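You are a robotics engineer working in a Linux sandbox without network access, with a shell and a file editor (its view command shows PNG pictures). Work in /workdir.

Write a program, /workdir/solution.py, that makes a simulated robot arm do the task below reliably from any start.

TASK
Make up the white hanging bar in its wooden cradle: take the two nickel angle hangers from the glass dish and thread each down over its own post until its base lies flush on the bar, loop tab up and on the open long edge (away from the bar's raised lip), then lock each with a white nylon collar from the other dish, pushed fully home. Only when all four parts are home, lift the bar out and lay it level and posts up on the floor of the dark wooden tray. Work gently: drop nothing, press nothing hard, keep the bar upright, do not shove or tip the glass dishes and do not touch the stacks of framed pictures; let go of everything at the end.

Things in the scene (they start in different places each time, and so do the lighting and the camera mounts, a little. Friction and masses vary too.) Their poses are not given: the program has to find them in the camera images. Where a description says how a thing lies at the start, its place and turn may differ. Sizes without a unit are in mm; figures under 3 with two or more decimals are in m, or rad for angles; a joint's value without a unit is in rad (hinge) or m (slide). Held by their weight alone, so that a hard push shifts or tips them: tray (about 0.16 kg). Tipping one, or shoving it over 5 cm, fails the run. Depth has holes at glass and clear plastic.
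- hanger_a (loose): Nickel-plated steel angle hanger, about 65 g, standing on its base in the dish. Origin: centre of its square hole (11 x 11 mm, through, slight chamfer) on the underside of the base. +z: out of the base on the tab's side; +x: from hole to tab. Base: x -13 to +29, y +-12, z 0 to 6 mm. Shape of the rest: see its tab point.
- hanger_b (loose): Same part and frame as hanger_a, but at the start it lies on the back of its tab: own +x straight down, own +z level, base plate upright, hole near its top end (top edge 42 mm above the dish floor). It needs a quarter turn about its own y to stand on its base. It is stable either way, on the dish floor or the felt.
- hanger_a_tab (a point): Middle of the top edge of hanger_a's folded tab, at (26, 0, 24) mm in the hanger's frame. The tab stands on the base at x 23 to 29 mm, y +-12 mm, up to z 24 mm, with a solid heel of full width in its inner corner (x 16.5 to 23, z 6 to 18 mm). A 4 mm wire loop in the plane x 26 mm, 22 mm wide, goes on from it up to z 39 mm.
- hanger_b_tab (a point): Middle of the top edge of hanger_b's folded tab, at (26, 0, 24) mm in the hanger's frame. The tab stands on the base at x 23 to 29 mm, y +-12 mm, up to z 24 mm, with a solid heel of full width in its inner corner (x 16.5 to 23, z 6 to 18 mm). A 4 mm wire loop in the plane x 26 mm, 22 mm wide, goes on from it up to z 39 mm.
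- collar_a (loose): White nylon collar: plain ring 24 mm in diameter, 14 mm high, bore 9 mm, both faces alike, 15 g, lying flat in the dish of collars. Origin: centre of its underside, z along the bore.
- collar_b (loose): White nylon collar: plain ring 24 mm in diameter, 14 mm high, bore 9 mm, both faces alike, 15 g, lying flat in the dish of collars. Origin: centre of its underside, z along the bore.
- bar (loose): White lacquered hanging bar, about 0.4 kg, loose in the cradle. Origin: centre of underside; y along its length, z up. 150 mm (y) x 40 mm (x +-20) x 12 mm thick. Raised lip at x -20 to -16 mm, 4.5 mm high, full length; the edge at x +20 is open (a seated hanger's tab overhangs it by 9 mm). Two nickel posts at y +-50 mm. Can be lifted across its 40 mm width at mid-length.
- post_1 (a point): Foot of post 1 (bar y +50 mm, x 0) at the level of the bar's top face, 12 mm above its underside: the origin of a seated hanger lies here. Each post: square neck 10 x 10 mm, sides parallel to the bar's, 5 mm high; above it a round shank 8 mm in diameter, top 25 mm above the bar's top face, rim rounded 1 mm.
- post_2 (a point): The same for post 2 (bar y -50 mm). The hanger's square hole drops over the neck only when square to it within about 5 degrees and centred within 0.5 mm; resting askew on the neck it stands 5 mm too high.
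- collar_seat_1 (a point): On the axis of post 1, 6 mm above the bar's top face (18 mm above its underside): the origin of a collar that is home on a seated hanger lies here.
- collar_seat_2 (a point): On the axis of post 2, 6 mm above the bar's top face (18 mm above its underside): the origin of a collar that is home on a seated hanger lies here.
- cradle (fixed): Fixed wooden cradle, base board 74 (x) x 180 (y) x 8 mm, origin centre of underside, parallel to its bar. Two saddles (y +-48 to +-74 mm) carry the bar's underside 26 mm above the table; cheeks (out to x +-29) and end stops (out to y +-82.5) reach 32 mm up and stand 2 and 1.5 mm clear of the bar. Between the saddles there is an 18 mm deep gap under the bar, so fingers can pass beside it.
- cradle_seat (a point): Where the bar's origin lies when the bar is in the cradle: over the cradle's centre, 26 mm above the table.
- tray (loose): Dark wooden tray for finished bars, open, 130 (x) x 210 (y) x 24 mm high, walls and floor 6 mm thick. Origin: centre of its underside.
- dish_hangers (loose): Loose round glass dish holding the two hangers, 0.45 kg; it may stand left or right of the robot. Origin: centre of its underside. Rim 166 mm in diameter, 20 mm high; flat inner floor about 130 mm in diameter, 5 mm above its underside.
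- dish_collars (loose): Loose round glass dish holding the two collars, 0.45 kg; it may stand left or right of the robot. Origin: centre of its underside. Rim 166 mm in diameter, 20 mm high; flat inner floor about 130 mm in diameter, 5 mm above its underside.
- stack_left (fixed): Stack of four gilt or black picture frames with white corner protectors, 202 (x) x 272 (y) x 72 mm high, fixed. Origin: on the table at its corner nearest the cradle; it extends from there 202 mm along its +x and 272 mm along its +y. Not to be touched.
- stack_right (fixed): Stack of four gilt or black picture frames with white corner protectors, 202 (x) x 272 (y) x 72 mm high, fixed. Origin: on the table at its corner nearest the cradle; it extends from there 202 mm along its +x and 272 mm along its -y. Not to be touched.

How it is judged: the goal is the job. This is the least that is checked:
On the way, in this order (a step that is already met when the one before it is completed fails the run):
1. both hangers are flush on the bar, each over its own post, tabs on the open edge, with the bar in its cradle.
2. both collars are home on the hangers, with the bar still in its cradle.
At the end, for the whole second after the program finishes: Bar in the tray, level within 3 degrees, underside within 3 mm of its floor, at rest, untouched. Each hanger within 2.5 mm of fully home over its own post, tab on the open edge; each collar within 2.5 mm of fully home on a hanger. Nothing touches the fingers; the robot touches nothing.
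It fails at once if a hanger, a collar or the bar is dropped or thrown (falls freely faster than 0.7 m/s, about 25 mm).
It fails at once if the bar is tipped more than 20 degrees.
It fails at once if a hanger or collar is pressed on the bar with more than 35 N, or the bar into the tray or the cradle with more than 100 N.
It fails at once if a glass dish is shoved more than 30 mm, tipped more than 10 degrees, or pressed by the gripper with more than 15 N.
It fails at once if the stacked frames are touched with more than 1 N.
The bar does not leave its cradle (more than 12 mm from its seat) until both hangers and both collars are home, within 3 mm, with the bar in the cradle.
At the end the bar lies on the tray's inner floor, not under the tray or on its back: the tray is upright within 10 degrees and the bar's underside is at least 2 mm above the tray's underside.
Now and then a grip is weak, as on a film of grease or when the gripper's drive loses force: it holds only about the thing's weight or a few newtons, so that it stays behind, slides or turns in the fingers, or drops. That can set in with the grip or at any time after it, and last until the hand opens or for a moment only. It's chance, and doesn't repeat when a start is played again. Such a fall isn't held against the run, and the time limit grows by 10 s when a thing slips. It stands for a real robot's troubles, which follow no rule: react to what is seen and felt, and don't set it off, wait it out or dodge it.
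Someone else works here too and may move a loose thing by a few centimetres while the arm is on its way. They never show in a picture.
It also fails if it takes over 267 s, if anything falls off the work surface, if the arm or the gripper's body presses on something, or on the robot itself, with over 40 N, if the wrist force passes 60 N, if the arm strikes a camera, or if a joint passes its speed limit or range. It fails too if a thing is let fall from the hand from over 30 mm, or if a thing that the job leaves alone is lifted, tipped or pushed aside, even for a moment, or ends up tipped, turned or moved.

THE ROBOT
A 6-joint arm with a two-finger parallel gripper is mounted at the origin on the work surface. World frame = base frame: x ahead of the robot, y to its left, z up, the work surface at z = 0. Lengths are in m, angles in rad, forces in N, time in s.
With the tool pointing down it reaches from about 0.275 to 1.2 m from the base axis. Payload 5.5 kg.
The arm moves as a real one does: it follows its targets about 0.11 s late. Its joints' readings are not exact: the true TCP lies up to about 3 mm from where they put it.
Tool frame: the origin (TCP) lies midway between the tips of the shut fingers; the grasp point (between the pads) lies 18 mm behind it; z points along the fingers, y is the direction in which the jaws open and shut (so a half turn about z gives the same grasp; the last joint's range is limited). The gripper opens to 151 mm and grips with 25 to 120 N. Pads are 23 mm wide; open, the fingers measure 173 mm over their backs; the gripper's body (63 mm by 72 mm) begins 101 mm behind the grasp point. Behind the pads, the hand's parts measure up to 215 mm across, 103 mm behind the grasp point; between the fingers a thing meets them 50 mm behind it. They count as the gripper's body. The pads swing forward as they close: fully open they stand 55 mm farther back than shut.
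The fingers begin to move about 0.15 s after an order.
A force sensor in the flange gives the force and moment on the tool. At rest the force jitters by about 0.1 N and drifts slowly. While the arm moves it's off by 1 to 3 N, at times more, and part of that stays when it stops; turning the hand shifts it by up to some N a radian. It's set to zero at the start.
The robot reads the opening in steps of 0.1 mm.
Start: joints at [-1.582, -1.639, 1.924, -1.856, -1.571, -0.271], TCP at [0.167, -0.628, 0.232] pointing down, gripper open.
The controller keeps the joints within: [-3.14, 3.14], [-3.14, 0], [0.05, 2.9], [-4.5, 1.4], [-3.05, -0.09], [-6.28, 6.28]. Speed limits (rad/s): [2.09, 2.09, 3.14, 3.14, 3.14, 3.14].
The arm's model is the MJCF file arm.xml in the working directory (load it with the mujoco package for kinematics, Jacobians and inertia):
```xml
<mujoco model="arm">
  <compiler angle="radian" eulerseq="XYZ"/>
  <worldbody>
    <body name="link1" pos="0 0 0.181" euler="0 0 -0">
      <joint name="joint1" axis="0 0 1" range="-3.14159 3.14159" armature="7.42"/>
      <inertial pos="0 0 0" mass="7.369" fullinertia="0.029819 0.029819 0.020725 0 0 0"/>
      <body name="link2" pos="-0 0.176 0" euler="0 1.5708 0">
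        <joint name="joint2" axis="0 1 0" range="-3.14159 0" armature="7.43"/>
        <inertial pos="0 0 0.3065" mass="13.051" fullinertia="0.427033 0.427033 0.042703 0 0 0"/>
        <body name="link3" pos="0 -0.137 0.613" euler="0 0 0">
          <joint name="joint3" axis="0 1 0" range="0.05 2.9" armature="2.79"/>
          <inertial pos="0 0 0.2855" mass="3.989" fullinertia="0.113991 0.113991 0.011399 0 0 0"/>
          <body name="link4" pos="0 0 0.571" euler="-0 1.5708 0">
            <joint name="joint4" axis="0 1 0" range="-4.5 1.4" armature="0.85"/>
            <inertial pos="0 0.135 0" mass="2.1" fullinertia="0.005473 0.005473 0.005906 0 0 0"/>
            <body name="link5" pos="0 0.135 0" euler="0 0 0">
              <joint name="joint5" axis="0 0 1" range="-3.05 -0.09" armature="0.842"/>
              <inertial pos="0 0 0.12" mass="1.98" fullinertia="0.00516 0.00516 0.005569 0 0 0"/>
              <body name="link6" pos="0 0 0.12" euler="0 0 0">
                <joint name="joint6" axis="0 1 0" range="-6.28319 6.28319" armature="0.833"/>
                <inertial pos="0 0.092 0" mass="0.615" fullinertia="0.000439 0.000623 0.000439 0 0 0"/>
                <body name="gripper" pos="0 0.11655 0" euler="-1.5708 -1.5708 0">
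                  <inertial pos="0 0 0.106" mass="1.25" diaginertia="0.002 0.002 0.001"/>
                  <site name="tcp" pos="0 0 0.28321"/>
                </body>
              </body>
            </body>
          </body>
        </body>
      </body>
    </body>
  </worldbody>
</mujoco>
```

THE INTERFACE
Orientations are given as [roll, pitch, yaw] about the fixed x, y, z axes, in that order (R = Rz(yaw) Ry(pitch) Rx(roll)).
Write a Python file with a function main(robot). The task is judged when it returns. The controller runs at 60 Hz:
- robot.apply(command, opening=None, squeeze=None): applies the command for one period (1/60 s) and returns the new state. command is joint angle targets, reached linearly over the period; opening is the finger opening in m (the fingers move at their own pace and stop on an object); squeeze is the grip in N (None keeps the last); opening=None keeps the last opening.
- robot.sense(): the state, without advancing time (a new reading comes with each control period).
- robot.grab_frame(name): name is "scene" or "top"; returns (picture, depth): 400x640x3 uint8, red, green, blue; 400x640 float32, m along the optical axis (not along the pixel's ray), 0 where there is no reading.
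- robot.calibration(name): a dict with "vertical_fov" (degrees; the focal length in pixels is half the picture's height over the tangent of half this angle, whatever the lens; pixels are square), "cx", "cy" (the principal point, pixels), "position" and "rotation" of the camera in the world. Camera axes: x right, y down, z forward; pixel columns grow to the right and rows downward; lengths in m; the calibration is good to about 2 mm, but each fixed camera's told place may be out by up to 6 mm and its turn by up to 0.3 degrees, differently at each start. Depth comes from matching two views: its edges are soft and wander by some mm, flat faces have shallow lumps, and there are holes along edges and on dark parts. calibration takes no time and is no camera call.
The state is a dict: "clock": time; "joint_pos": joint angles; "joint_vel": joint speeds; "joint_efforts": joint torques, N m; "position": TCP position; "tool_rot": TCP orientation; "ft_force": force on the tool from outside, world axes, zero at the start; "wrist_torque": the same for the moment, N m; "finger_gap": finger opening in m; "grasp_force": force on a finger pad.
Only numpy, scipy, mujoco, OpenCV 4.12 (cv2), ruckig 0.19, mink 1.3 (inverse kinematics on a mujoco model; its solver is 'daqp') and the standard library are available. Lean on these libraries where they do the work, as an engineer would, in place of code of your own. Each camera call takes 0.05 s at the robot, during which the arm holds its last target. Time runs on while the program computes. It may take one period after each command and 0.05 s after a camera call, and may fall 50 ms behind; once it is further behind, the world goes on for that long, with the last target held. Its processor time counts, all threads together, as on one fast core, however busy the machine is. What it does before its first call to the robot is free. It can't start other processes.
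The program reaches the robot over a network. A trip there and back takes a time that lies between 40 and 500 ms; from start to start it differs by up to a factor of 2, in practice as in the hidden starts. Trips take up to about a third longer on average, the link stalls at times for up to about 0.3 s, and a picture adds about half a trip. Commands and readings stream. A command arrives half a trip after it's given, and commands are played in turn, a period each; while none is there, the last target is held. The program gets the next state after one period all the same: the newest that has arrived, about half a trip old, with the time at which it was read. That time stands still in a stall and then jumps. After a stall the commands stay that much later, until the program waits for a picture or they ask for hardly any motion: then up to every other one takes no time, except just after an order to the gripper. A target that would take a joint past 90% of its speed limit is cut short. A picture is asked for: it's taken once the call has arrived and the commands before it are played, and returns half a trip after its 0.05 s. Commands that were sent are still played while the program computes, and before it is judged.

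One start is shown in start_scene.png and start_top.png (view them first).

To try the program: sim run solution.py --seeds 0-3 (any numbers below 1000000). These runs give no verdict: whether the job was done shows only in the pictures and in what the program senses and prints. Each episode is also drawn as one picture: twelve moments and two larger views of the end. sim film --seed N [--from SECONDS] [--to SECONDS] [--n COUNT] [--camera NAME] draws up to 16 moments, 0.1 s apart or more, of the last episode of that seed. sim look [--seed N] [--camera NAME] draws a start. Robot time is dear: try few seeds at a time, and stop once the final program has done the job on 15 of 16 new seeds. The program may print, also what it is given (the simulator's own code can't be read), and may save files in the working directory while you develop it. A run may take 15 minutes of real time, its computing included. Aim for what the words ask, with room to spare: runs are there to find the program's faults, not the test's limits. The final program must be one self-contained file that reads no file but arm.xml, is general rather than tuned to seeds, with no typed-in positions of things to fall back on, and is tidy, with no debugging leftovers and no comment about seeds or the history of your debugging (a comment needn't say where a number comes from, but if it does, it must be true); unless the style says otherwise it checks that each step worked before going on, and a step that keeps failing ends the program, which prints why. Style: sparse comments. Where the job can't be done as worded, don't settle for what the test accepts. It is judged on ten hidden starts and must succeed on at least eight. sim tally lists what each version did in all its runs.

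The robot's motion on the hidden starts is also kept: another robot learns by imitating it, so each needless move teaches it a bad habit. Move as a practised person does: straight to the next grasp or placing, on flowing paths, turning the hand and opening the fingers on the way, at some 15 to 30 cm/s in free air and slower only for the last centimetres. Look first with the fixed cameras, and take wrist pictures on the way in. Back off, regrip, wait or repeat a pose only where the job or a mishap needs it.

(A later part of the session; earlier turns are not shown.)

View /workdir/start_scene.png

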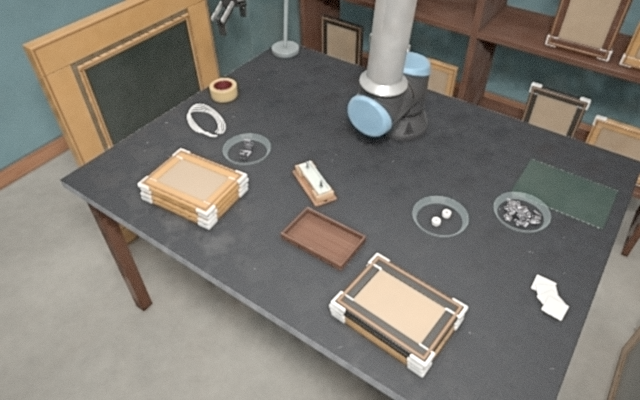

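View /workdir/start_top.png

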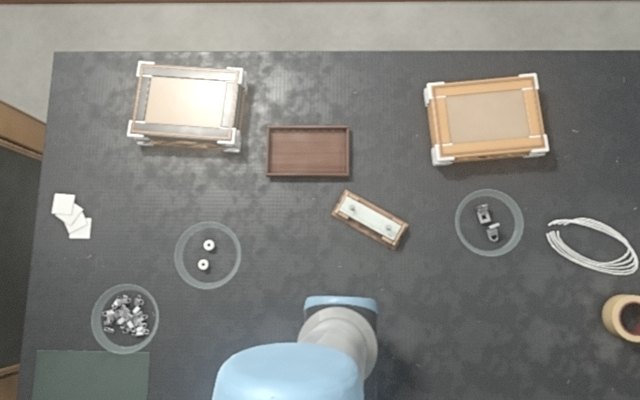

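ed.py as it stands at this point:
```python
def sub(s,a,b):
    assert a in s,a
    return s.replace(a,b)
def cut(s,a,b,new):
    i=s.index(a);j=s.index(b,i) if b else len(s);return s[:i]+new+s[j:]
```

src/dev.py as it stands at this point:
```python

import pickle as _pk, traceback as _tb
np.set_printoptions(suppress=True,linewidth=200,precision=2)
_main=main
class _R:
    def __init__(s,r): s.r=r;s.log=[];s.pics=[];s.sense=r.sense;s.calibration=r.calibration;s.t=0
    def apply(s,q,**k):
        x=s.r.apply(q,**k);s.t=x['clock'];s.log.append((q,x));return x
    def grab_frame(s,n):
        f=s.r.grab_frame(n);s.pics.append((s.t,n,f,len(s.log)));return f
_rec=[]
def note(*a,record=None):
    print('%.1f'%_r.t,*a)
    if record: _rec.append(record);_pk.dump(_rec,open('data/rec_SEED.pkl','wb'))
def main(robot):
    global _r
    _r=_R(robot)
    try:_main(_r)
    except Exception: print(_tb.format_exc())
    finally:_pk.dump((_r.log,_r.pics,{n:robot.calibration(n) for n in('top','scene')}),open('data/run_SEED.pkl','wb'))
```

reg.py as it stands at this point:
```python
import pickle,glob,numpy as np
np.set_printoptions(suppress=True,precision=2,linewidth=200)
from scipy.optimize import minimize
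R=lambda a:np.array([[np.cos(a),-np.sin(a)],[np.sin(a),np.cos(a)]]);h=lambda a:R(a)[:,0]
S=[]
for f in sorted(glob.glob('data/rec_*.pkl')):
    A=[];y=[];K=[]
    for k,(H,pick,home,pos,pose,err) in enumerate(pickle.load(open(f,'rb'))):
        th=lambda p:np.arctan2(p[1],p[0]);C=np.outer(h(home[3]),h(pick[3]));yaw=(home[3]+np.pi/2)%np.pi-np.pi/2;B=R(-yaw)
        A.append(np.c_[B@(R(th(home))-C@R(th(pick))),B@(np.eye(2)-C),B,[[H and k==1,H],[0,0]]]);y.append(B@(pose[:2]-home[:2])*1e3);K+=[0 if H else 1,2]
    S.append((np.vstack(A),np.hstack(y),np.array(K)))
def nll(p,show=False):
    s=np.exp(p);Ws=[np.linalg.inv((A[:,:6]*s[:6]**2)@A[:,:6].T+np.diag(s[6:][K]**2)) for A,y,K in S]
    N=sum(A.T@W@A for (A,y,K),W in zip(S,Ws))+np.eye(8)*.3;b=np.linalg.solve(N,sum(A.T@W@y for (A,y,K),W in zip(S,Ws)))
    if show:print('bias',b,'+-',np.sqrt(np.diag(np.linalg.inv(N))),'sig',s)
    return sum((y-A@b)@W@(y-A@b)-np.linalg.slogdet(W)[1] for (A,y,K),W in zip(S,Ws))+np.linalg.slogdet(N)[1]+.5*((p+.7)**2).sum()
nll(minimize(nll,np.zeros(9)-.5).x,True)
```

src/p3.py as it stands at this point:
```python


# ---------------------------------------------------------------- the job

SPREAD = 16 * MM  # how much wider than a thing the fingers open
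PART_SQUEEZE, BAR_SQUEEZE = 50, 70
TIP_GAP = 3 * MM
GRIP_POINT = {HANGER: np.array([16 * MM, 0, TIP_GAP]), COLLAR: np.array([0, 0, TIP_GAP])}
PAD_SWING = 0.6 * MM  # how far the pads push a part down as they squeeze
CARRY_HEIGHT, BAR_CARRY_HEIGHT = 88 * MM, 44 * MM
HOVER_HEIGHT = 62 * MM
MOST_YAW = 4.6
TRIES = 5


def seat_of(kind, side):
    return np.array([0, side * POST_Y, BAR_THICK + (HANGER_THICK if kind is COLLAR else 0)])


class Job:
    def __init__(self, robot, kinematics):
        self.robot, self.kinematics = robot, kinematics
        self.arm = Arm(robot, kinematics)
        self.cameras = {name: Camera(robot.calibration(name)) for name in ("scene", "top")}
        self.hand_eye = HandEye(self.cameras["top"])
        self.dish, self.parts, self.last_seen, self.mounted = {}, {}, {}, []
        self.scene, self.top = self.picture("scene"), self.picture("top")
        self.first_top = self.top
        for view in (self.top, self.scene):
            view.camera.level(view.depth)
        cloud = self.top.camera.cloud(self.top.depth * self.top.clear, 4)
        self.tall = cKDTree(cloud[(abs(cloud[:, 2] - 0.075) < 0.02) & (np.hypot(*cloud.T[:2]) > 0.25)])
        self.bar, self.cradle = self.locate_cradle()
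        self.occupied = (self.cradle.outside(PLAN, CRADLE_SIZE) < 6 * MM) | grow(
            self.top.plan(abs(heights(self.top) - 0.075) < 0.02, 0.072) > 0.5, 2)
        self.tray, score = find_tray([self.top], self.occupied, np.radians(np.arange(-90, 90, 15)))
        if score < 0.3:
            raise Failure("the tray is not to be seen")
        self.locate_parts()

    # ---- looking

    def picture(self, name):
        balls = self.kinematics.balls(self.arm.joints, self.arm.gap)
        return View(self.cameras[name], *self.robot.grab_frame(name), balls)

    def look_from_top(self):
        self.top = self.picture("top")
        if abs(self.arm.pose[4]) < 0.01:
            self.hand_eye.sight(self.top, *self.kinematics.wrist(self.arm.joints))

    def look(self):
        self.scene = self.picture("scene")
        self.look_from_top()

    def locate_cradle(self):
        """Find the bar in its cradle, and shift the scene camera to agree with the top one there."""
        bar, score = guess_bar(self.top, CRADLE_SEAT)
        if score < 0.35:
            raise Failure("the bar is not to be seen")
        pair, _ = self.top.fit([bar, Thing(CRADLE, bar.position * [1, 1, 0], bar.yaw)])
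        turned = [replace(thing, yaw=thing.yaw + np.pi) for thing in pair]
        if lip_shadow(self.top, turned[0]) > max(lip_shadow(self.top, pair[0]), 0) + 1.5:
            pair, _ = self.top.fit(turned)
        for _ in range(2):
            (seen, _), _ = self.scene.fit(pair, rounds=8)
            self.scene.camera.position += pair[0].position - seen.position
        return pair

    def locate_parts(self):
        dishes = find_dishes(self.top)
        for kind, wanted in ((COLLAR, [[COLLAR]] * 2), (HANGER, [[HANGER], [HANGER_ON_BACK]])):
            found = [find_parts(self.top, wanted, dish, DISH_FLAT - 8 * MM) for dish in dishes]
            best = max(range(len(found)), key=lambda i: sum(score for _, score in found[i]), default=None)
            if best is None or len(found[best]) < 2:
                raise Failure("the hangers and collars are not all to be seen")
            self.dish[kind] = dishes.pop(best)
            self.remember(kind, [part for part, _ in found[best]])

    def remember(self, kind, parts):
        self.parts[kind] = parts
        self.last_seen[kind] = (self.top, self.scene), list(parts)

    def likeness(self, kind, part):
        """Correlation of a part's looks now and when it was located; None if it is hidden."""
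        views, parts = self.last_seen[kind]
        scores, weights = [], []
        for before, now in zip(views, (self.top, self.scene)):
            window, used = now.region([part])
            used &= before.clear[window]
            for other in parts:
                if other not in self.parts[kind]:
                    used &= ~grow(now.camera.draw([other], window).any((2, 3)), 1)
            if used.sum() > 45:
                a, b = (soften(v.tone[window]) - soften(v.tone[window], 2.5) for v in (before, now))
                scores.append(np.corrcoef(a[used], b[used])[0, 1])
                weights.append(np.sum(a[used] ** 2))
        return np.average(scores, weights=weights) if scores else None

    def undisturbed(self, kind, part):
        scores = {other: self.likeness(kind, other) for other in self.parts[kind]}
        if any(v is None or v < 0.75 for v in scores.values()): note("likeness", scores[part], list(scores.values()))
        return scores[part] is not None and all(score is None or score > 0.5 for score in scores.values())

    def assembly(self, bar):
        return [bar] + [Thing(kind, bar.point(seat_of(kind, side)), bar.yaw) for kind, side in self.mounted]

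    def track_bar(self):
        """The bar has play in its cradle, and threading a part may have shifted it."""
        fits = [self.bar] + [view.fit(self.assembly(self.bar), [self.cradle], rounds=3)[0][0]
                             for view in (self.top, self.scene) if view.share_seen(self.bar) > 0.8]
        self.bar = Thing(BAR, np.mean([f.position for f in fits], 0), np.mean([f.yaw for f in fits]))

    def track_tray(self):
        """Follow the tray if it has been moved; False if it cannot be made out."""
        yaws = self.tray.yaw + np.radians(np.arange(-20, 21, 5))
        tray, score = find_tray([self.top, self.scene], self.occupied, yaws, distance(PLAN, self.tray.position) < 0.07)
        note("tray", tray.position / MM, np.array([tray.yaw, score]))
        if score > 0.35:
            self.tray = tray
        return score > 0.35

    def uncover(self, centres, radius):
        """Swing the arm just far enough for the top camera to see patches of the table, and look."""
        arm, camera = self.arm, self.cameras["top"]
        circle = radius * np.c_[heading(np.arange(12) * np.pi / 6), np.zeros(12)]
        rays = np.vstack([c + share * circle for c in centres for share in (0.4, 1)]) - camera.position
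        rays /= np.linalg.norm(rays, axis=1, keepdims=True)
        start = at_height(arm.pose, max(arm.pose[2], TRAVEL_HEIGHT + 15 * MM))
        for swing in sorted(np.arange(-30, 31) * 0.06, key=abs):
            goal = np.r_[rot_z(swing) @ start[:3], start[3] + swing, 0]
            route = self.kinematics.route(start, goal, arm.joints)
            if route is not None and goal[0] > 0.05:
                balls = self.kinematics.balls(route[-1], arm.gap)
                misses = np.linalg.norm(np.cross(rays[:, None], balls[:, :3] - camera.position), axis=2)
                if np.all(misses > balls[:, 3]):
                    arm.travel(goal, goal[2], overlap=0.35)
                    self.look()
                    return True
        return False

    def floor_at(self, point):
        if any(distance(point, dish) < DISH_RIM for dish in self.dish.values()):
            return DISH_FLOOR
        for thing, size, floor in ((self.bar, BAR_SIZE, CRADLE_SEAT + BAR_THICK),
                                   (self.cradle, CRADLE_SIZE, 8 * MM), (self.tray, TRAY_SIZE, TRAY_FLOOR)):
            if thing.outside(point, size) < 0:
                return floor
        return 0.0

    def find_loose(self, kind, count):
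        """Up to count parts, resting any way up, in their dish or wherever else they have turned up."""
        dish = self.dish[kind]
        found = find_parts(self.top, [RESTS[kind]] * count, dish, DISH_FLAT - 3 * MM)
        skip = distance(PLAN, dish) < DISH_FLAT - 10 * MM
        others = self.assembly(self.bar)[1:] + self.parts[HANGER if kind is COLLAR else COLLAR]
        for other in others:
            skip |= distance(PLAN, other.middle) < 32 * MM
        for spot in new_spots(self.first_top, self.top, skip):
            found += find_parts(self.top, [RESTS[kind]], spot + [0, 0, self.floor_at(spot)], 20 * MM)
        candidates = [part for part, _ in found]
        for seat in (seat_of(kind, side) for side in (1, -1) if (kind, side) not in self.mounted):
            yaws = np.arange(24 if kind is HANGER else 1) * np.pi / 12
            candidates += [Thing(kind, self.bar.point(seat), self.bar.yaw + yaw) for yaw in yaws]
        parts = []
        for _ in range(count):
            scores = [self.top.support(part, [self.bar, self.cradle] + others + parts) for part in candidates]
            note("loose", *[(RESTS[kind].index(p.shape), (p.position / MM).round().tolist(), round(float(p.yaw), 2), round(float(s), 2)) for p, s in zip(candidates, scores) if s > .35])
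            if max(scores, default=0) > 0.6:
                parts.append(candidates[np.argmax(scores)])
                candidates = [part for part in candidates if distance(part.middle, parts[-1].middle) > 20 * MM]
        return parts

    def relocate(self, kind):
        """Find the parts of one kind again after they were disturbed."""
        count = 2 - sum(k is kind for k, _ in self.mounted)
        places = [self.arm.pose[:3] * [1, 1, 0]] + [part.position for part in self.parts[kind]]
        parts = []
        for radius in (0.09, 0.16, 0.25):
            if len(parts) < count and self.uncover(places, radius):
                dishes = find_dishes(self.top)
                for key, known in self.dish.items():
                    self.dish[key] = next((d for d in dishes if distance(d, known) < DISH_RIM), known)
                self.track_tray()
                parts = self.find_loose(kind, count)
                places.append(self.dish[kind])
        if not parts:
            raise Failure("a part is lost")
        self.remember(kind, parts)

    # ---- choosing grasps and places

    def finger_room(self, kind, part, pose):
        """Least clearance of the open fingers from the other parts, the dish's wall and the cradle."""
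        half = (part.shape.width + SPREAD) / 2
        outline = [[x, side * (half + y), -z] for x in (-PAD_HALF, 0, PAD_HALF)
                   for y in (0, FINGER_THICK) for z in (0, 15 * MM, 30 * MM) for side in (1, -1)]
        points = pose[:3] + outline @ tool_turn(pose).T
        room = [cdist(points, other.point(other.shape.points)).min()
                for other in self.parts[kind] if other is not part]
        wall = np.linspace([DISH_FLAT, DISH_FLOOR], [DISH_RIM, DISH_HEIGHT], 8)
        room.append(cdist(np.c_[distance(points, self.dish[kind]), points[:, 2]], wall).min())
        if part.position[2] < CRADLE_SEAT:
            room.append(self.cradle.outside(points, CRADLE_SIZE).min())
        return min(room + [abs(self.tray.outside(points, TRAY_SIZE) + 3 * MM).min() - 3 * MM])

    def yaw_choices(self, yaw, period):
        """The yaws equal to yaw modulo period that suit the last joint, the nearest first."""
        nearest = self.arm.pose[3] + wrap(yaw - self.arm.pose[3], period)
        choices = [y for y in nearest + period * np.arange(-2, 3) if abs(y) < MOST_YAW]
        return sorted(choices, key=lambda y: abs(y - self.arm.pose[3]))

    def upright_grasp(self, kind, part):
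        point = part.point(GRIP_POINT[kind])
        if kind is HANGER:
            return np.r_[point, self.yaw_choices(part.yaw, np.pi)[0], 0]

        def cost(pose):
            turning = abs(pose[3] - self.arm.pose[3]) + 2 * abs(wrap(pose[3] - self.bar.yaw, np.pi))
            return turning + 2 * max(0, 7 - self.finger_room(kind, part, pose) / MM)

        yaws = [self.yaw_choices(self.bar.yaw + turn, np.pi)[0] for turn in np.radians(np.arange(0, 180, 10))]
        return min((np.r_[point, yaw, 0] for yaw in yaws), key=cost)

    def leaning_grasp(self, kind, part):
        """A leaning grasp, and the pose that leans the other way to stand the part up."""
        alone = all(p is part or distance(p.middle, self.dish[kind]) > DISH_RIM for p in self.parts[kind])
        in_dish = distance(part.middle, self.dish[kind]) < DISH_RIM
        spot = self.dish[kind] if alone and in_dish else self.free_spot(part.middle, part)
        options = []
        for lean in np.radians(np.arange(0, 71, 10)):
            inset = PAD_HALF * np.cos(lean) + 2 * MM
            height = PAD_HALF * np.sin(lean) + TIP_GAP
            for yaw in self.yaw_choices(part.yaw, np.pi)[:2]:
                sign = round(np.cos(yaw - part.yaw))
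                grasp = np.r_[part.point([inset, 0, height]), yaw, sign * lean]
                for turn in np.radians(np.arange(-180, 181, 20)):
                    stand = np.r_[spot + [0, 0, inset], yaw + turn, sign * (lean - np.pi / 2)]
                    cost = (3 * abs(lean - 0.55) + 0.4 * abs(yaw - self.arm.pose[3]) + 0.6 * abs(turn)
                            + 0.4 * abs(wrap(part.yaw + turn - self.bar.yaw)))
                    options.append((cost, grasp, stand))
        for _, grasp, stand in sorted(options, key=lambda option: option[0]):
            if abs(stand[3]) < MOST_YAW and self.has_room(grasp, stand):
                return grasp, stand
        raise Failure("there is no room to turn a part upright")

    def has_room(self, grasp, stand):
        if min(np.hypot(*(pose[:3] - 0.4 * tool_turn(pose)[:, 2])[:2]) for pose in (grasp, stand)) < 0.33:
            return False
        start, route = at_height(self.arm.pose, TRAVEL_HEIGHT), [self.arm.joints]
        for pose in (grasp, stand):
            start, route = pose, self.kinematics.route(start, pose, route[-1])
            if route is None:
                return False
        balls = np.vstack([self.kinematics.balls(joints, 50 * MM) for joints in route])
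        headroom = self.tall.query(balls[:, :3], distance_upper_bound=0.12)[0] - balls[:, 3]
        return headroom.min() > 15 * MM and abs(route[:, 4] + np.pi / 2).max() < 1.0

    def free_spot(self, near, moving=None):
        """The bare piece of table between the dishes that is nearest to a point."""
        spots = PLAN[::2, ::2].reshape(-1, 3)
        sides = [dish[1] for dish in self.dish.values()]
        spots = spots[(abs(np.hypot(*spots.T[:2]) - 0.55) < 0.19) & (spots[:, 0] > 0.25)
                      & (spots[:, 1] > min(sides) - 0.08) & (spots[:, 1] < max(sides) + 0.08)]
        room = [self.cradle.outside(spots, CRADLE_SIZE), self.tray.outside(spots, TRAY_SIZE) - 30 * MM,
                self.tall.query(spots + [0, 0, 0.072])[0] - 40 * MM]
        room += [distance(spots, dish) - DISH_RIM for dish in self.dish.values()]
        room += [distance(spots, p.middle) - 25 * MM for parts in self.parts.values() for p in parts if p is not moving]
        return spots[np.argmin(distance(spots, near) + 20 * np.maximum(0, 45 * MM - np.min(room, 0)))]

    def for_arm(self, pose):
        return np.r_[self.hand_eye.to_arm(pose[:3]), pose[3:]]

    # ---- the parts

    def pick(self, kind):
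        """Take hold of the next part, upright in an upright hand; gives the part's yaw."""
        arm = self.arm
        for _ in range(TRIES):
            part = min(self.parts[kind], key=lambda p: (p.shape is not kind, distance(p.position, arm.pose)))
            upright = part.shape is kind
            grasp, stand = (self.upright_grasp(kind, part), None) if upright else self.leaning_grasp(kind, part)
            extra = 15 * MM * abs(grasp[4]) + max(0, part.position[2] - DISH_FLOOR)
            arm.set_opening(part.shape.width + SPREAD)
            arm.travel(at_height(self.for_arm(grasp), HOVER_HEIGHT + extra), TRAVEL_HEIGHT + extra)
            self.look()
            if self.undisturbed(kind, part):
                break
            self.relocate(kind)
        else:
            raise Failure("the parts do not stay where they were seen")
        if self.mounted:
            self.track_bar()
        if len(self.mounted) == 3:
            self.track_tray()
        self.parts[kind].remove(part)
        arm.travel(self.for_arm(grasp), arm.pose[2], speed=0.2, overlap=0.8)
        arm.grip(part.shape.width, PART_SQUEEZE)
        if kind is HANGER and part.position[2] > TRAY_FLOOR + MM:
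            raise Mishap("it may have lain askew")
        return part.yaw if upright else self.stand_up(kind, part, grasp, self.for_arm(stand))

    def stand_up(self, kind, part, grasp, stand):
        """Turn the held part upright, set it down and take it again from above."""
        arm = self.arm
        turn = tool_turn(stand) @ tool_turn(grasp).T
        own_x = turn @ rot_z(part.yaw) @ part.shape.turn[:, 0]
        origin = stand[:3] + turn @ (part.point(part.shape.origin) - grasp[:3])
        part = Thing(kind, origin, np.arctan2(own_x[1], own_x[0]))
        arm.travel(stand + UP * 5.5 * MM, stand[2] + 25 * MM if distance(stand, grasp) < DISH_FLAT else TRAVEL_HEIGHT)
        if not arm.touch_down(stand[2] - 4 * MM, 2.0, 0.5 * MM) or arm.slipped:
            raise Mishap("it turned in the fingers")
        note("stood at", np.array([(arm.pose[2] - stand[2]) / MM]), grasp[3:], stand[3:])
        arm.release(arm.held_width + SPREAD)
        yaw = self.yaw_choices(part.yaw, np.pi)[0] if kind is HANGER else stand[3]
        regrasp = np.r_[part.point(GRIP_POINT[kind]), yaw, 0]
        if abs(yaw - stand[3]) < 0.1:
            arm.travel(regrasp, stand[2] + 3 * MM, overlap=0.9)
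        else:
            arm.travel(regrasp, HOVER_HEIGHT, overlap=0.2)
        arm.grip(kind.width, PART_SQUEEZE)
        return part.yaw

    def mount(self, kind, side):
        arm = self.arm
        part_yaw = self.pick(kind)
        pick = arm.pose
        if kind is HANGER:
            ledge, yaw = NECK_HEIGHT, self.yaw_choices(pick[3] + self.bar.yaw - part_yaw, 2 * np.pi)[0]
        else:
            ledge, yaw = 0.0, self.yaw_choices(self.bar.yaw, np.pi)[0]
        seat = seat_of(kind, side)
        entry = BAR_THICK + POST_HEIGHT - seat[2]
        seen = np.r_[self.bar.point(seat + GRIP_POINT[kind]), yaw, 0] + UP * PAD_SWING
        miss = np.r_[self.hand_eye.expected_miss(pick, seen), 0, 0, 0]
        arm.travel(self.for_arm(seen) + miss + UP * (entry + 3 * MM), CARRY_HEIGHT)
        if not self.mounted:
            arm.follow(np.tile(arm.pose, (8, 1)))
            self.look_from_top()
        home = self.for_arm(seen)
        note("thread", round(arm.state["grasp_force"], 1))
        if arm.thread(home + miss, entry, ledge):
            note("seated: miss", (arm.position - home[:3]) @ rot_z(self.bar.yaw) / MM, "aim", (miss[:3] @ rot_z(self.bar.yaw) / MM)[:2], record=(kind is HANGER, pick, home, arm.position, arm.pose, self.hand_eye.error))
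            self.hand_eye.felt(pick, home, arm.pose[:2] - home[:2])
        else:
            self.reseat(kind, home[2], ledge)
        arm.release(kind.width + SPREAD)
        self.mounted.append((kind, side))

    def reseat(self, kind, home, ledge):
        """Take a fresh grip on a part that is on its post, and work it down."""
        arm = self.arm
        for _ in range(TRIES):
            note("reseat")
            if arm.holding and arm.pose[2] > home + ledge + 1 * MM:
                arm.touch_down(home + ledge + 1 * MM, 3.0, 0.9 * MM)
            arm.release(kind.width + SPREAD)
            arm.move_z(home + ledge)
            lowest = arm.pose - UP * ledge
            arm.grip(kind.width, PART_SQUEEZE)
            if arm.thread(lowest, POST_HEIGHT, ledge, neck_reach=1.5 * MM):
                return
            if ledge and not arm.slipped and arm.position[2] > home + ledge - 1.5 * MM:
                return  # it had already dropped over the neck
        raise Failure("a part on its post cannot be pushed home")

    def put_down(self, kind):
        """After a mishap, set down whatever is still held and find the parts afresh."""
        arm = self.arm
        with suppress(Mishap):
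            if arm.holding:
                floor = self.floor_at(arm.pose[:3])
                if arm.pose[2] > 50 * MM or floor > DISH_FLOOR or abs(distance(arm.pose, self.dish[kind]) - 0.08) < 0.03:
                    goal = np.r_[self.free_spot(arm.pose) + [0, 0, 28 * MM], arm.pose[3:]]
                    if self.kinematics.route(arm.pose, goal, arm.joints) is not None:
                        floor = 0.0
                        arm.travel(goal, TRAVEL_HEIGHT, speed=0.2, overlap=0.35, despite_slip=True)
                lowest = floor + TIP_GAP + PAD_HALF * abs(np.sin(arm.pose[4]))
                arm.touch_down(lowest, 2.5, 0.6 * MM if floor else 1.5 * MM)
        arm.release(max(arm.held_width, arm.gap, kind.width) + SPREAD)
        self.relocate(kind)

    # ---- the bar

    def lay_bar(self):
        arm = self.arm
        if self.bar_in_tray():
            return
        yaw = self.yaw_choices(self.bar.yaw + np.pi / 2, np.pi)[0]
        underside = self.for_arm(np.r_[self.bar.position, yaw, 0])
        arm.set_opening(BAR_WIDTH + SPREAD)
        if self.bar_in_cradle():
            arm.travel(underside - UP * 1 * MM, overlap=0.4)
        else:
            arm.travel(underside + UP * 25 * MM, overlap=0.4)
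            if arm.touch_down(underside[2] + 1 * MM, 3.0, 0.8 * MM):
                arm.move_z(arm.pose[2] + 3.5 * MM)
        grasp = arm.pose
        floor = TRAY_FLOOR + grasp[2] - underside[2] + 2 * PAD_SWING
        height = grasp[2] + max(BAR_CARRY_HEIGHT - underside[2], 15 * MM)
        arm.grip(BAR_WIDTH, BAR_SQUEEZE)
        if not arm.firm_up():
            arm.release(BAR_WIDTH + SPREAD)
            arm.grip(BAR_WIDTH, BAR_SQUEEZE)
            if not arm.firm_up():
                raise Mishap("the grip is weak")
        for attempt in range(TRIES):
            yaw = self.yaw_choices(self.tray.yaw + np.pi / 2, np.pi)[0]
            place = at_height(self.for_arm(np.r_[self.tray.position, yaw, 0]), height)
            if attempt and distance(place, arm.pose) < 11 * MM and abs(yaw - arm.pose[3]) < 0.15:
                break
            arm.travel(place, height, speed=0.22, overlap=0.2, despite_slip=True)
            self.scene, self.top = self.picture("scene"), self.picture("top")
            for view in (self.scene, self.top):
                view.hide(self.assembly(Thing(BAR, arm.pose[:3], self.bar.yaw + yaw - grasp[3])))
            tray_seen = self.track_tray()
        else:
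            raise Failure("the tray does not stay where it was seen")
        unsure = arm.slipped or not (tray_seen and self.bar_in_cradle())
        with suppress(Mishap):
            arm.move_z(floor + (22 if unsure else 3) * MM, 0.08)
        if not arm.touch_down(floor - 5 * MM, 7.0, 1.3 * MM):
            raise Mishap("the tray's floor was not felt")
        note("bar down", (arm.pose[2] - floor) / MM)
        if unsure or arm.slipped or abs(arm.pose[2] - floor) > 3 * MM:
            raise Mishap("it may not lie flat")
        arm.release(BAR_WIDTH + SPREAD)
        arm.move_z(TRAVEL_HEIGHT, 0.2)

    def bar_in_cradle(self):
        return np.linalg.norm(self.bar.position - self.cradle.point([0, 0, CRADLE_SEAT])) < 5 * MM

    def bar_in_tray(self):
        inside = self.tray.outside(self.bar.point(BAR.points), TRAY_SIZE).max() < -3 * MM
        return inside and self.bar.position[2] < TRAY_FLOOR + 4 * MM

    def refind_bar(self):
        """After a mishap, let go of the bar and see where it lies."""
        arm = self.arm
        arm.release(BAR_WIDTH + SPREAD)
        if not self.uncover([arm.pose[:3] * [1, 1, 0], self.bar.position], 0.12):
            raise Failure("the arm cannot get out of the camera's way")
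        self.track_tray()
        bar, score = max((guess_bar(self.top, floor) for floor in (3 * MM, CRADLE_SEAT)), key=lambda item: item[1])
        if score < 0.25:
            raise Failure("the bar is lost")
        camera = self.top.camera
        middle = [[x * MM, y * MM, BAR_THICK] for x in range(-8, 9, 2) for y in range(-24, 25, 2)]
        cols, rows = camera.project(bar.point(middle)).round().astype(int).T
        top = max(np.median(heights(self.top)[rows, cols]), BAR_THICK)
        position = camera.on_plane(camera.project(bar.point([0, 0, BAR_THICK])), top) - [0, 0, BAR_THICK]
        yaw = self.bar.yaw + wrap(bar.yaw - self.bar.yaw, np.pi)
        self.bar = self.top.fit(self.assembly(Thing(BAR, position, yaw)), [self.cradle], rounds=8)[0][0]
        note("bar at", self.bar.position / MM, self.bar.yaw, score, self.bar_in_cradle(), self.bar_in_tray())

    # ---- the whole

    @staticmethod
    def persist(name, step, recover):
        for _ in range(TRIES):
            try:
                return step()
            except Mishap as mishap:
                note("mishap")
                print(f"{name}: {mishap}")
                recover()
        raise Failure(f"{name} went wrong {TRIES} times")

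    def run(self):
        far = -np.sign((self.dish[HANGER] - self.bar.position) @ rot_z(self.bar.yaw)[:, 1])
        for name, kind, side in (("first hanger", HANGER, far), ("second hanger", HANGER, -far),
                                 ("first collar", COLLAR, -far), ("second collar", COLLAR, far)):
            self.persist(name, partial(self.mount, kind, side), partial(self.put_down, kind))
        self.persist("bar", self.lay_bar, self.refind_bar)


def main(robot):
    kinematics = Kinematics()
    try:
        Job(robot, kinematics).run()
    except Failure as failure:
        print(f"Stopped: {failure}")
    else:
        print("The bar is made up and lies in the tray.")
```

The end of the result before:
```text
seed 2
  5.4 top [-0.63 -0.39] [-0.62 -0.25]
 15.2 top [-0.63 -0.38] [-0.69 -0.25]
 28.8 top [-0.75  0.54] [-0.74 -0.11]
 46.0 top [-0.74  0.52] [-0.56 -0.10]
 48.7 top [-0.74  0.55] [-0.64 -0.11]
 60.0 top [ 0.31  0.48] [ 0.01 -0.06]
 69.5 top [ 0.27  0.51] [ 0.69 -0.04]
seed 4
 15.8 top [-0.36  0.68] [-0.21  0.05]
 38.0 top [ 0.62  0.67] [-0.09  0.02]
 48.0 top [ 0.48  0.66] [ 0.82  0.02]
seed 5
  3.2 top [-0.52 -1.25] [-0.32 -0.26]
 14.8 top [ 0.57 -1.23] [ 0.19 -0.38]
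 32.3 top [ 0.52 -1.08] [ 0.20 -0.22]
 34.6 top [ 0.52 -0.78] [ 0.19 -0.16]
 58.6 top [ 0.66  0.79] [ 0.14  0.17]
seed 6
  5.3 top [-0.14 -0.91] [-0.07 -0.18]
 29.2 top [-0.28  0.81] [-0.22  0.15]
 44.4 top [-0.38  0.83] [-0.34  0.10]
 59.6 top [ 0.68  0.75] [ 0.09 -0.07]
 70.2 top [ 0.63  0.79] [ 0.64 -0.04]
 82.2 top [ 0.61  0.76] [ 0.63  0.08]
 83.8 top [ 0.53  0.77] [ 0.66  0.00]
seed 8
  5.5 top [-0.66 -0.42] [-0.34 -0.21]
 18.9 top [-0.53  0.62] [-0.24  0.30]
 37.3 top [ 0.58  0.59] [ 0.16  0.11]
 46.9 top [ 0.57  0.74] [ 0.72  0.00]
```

```bash
cd /workdir; python - <<'E'
from ed import *
s=open('src/p3.py').read()
s=cut(s,"        candidates = [part for part, _ in found]","    def relocate",'''        needed = {part: 0.6 for part, _ in found}
        for seat in (seat_of(kind, side) for side in (1, -1) if (kind, side) not in self.mounted):
            for turn in np.arange(24 if kind is HANGER else 1) * np.pi / 12:
                needed[Thing(kind, self.bar.point(seat), self.bar.yaw + turn)] = 0.35 if kind is HANGER else 0.5
        parts = []
        while needed and len(parts) < count:
            beside = [self.bar, self.cradle] + others + parts
            margins = {part: self.top.support(part, beside) - least for part, least in needed.items()}
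            note("loose", *[(RESTS[kind].index(p.shape), (p.position / MM).round().tolist(), round(float(p.yaw), 2), round(float(s), 2)) for p, s in margins.items() if s > -.15])
            best = max(margins, key=margins.get)
            if margins[best] < 0:
                break
            parts.append(best)
            needed = {part: least for part, least in needed.items() if distance(part.middle, best.middle) > 20 * MM}
        return parts

''')
open('src/p3.py','w').write(s)
E
mkdir -p data/old; mv data/rec_* data/old; cat > go.sh <<'E'
#!/bin/bash
cd /workdir
for s in "$@"; do cat src/p1.py src/p2.py src/p3.py src/dev.py $EXTRA | sed "s/_SEED/_$s/" > dev.py; sim run dev.py --seeds $s | grep -v -e "^1 run" -e printed: | sed 's/(forces smoothed.*limit)//'; done
E
./go.sh 7 10 11 12 13 14; python reg.py
```

```text
seed 7: ran (106.42 s, 3.94 s of it while the program computed)
  peaks : {'wrist_N': 15.59, 'joint_speed': 0.63}
    7.7 thread 50.6
    11.2 seated: miss [ 0.42 -0.04 -0.01] aim [0. 0.]
    15.6 WEAK 9.321084022521973
    15.8 mishap
    second hanger: it slipped in the fingers
    24.0 tray [672. -88.   0.] [-0.09  1.07]
    24.0 loose (1, [469.0, -161.0, 5.0], 3.28, 0.24)
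    32.0 stood at [1.24] [ 0.14 -0.35] [0.14 1.22]
    35.3 WEAK 25.51471618702635
    35.5 mishap
    second hanger: it slipped in the fingers
    43.7 tray [672. -88.   0.] [-0.09  1.07]
    43.7 loose (2, [438.0, -91.0, 5.0], 5.44, 0.06) (0, [380.0, -74.0, 0.0], 3.84, 0.29)
    48.0 SHIFTED 55.262253445980605
    48.2 mishap
    second hanger: it slipped in the fingers
    55.0 tray [672. -88.   0.] [-0.09  1.07]
    55.0 loose (2, [438.0, -91.0, 5.0], 5.46, 0.07) (0, [380.0, -73.0, 0.0], 3.85, 0.3)
    60.0 WEAK 21.83325571473688
    60.2 mishap
    second hanger: it slipped in the fingers
    67.9 tray [672. -88.   0.] [-0.09  1.07]
    67.9 loose (2, [438.0, -91.0, 5.0], 5.45, 0.05) (0, [366.0, -46.0, 0.0], 4.77, 0.31)
    73.8 thread 51.7
    77.5 seated: miss [ 0.32 -0.11  0.18] aim [0. 0.]
    84.2 thread 50.6
    86.9 seated: miss [ 0.43 -0.15  0.19] aim [0. 0.]
    89.6 tray [672. -88.   0.] [-0.09  1.07]
    93.5 thread 50.6
    96.2 seated: miss [ 0.35 -0.04  0.17] aim [0. 0.]
    101.2 tray [676. -84.   0.] [-0.09  0.57]
    103.7 bar down 0.3003044553420986
    The bar is made up and lies in the tray.
seed 7 drawn, picture: /workdir/pics/film_36_7.png
seed 10: ran (90.5 s, 3.1 s of it while the program computed)
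  peaks : {'wrist_N': 16.69, 'joint_speed': 0.63}
    9.4 thread 51.1
    12.7   stuck 4.9
    15.5 seated: miss [-0.57  0.48  0.05] aim [0. 0.]
    20.0 SHIFTED 53.599794437977835
    20.2 mishap
    second hanger: it slipped in the fingers
    30.0 tray [612.  -4.   0.] [-0.09  1.18]
    30.0 loose (1, [411.0, 229.0, 5.0], 2.64, 0.31) (1, [488.0, 220.0, 5.0], 4.71, -0.05) (1, [510.0, -650.0, -0.0], 1.45, 0.05) (0, [545.0, -394.0, 0.0], 4.2, 0.04)
    38.9 stood at [1.7] [-0.51 -0.52] [-0.51  1.05]
    41.4 WEAK 12.370722508057952
    41.6 mishap
    second hanger: it slipped in the fingers
    50.2 tray [612.  -4.   0.] [-0.09  1.19]
    50.2 loose (0, [443.0, 213.0, 5.0], 2.68, 0.29) (3, [496.0, -618.0, 0.0], 6.2, 0.04) (1, [499.0, 208.0, 5.0], 4.45, -0.03) (0, [490.0, 211.0, 5.0], 1.63, -0.03)
    56.6 thread 50.9
    59.7   stuck 4.9
    61.8 seated: miss [0.18 0.2  0.02] aim [-0.88  0.39]
    68.0 thread 50.6
    71.0 seated: miss [0.13 0.22 0.03] aim [-0.23  0.38]
    73.5 tray [612.  -4.   0.] [-0.09  1.18]
    77.4 thread 50.6
    80.5 seated: miss [0.01 0.23 0.07] aim [-0.24  0.4 ]
    85.2 tray [612.   0.   0.] [-0.09  0.61]
    87.8 bar down 0.0760009093297015
    The bar is made up and lies in the tray.
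seed 10 drawn, picture: /workdir/pics/film_37_10.png
seed 11: ran (91.92 s, 5.66 s of it while the program computed)
  peaks : {'wrist_N': 12.43, 'joint_speed': 0.58}
    9.5 thread 51.1
    12.4   stuck 5.1
    15.5 seated: miss [-0.59  0.19  0.08] aim [0. 0.]
    20.2 SHIFTED 53.30908011586871
    20.4 mishap
    second hanger: it slipped in the fingers
    30.5 tray [716. -32.   0.] [0.17 1.16]
    30.5 loose (1, [517.0, 271.0, 5.0], 2.15, 0.29) (0, [609.0, -493.0, 0.0], 4.64, 0.1) (0, [556.0, -2.0, 38.0], 4.74, -0.06)
    35.6 SHIFTED 53.41245895906468
    35.8 mishap
    second hanger: it slipped in the fingers
    47.1 tray [716. -32.   0.] [0.17 1.16]
    47.1 loose (1, [517.0, 271.0, 5.0], 2.17, 0.28) (0, [609.0, -493.0, 0.0], 4.65, 0.1) (0, [556.0, -1.0, 38.0], 4.74, -0.06)
    51.9 WEAK 15.11707417666912
    52.1 mishap
    second hanger: it slipped in the fingers
    61.1 tray [716. -32.   0.] [0.17 1.16]
    61.1 loose (1, [517.0, 271.0, 5.0], 2.18, 0.27) (0, [609.0, -493.0, 0.0], 4.65, 0.1) (0, [556.0, -1.0, 38.0], 4.74, -0.07)
    66.0 SHIFTED 53.3257076019072
    66.2 mishap
    second hanger: it slipped in the fingers
    75.1 tray [716. -32.   0.] [0.17 1.16]
    75.1 loose (1, [516.0, 271.0, 5.0], 2.19, 0.27) (0, [609.0, -493.0, 0.0], 4.65, 0.09) (0, [556.0, -1.0, 38.0], 4.75, -0.06)
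    79.8 SHIFTED 53.335378829724505
    80.0 mishap
    second hanger: it slipped in the fingers
    89.2 tray [716. -32.   0.] [0.17 1.17]
    89.2 loose (1, [515.0, 270.0, 5.0], 2.16, 0.27) (0, [609.0, -493.0, 0.0], 4.65, 0.1) (0, [556.0, -1.0, 38.0], 4.75, -0.06)
    Stopped: second hanger went wrong 5 times
seed 11 drawn, picture: /workdir/pics/film_38_11.png
seed 12: stopped at 18.23 s: the arm or the gripper's body pressed on something with over 40 N (gripper body on dish_hangers_c1) (18.23 s, 0.82 s of it while the program computed)
  peaks : {'wrist_N': 40.04, 'joint_speed': 0.34}
    7.7 thread 51.1
    11.6 seated: miss [ 0.24 -0.04 -0.01] aim [0. 0.]
seed 12 drawn, picture: /workdir/pics/film_39_12.png
seed 13: ran (79.47 s, 4.67 s of it while the program computed)
  peaks : {'wrist_N': 11.15, 'joint_speed': 0.63}; upsets: ['tray was moved 32 mm at 3.6 s']
    7.7 thread 51.0
    10.5   stuck 4.9
    12.0 seated: miss [-0.01  0.05  0.09] aim [0. 0.]
    16.5 SHIFTED 53.424842093700136
    16.7 mishap
    second hanger: it slipped in the fingers
    25.5 tray [676.  -8.   0.] [-0.09  1.13]
    25.5 loose (1, [500.0, -164.0, 5.0], 3.89, 0.28) (0, [224.0, 121.0, 0.0], 2.04, 0.01)
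    29.8 SHIFTED 53.359790094156665
    30.0 mishap
    second hanger: it slipped in the fingers
    38.3 tray [676.  -8.   0.] [-0.09  1.13]
    38.3 loose (1, [500.0, -165.0, 5.0], 3.88, 0.22) (0, [224.0, 121.0, 0.0], 2.04, -0.01)
    42.7 SHIFTED 53.35229470365448
    42.9 mishap
    second hanger: it slipped in the fingers
    52.5 tray [676.  -8.   0.] [-0.09  1.13]
    52.5 loose (1, [501.0, -165.0, 5.0], 3.87, 0.22) (0, [223.0, 122.0, 0.0], 2.04, 0.01)
    56.7 SHIFTED 53.36718548031058
    56.9 mishap
    second hanger: it slipped in the fingers
    65.3 tray [676.  -8.   0.] [-0.09  1.13]
    65.3 loose (1, [501.0, -166.0, 5.0], 3.86, 0.27) (1, [217.0, 137.0, -0.0], 5.19, 0.05)
    69.6 SHIFTED 53.34541210850148
    69.8 mishap
    second hanger: it slipped in the fingers
    76.9 tray [676.  -8.   0.] [-0.09  1.13]
    76.9 loose (1, [501.0, -168.0, 5.0], 3.83, 0.24) (1, [214.0, 141.0, -0.0], 5.19, 0.01)
    Stopped: second hanger went wrong 5 times
seed 13 drawn, picture: /workdir/pics/film_40_13.png
seed 14: ran (64.08 s, 1.24 s of it while the program computed)
  peaks : {'wrist_N': 17.42, 'joint_speed': 0.63}
    7.6 thread 51.1
    12.1 seated: miss [ 0.31 -0.14  0.05] aim [0. 0.]
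    21.9 stood at [0.23] [0.16 0.52] [ 0.51 -1.05]
    26.4 thread 51.1
    29.8   stuck 4.9
    32.1 seated: miss [0.95 0.27 0.08] aim [0. 0.]
    38.5 thread 50.6
    39.5   stuck 19.1
    43.7 seated: miss [-1.15 -1.1   0.13] aim [0.16 0.19]
    46.0 tray [616.  76.   0.] [0.   1.14]
    50.1 thread 50.6
    51.1   stuck 18.9
    53.7 seated: miss [-0.47 -1.04  0.14] aim [-0.34 -0.16]
    58.7 tray [620.  76.   0.] [0.   0.62]
    61.3 bar down 0.1604461767355167
    The bar is made up and lies in the tray.
seed 14 drawn, picture: /workdir/pics/film_41_14.png
bias [ 0.3  -0.61 -0.3   0.59 -0.28  0.05  0.56 -0.25] +- [0.51 0.25 0.5  0.46 0.22 0.39 0.41 0.27] sig [0.33 0.27 0.55 0.18 0.33 0.2  0.21 0.2  0.41]
```

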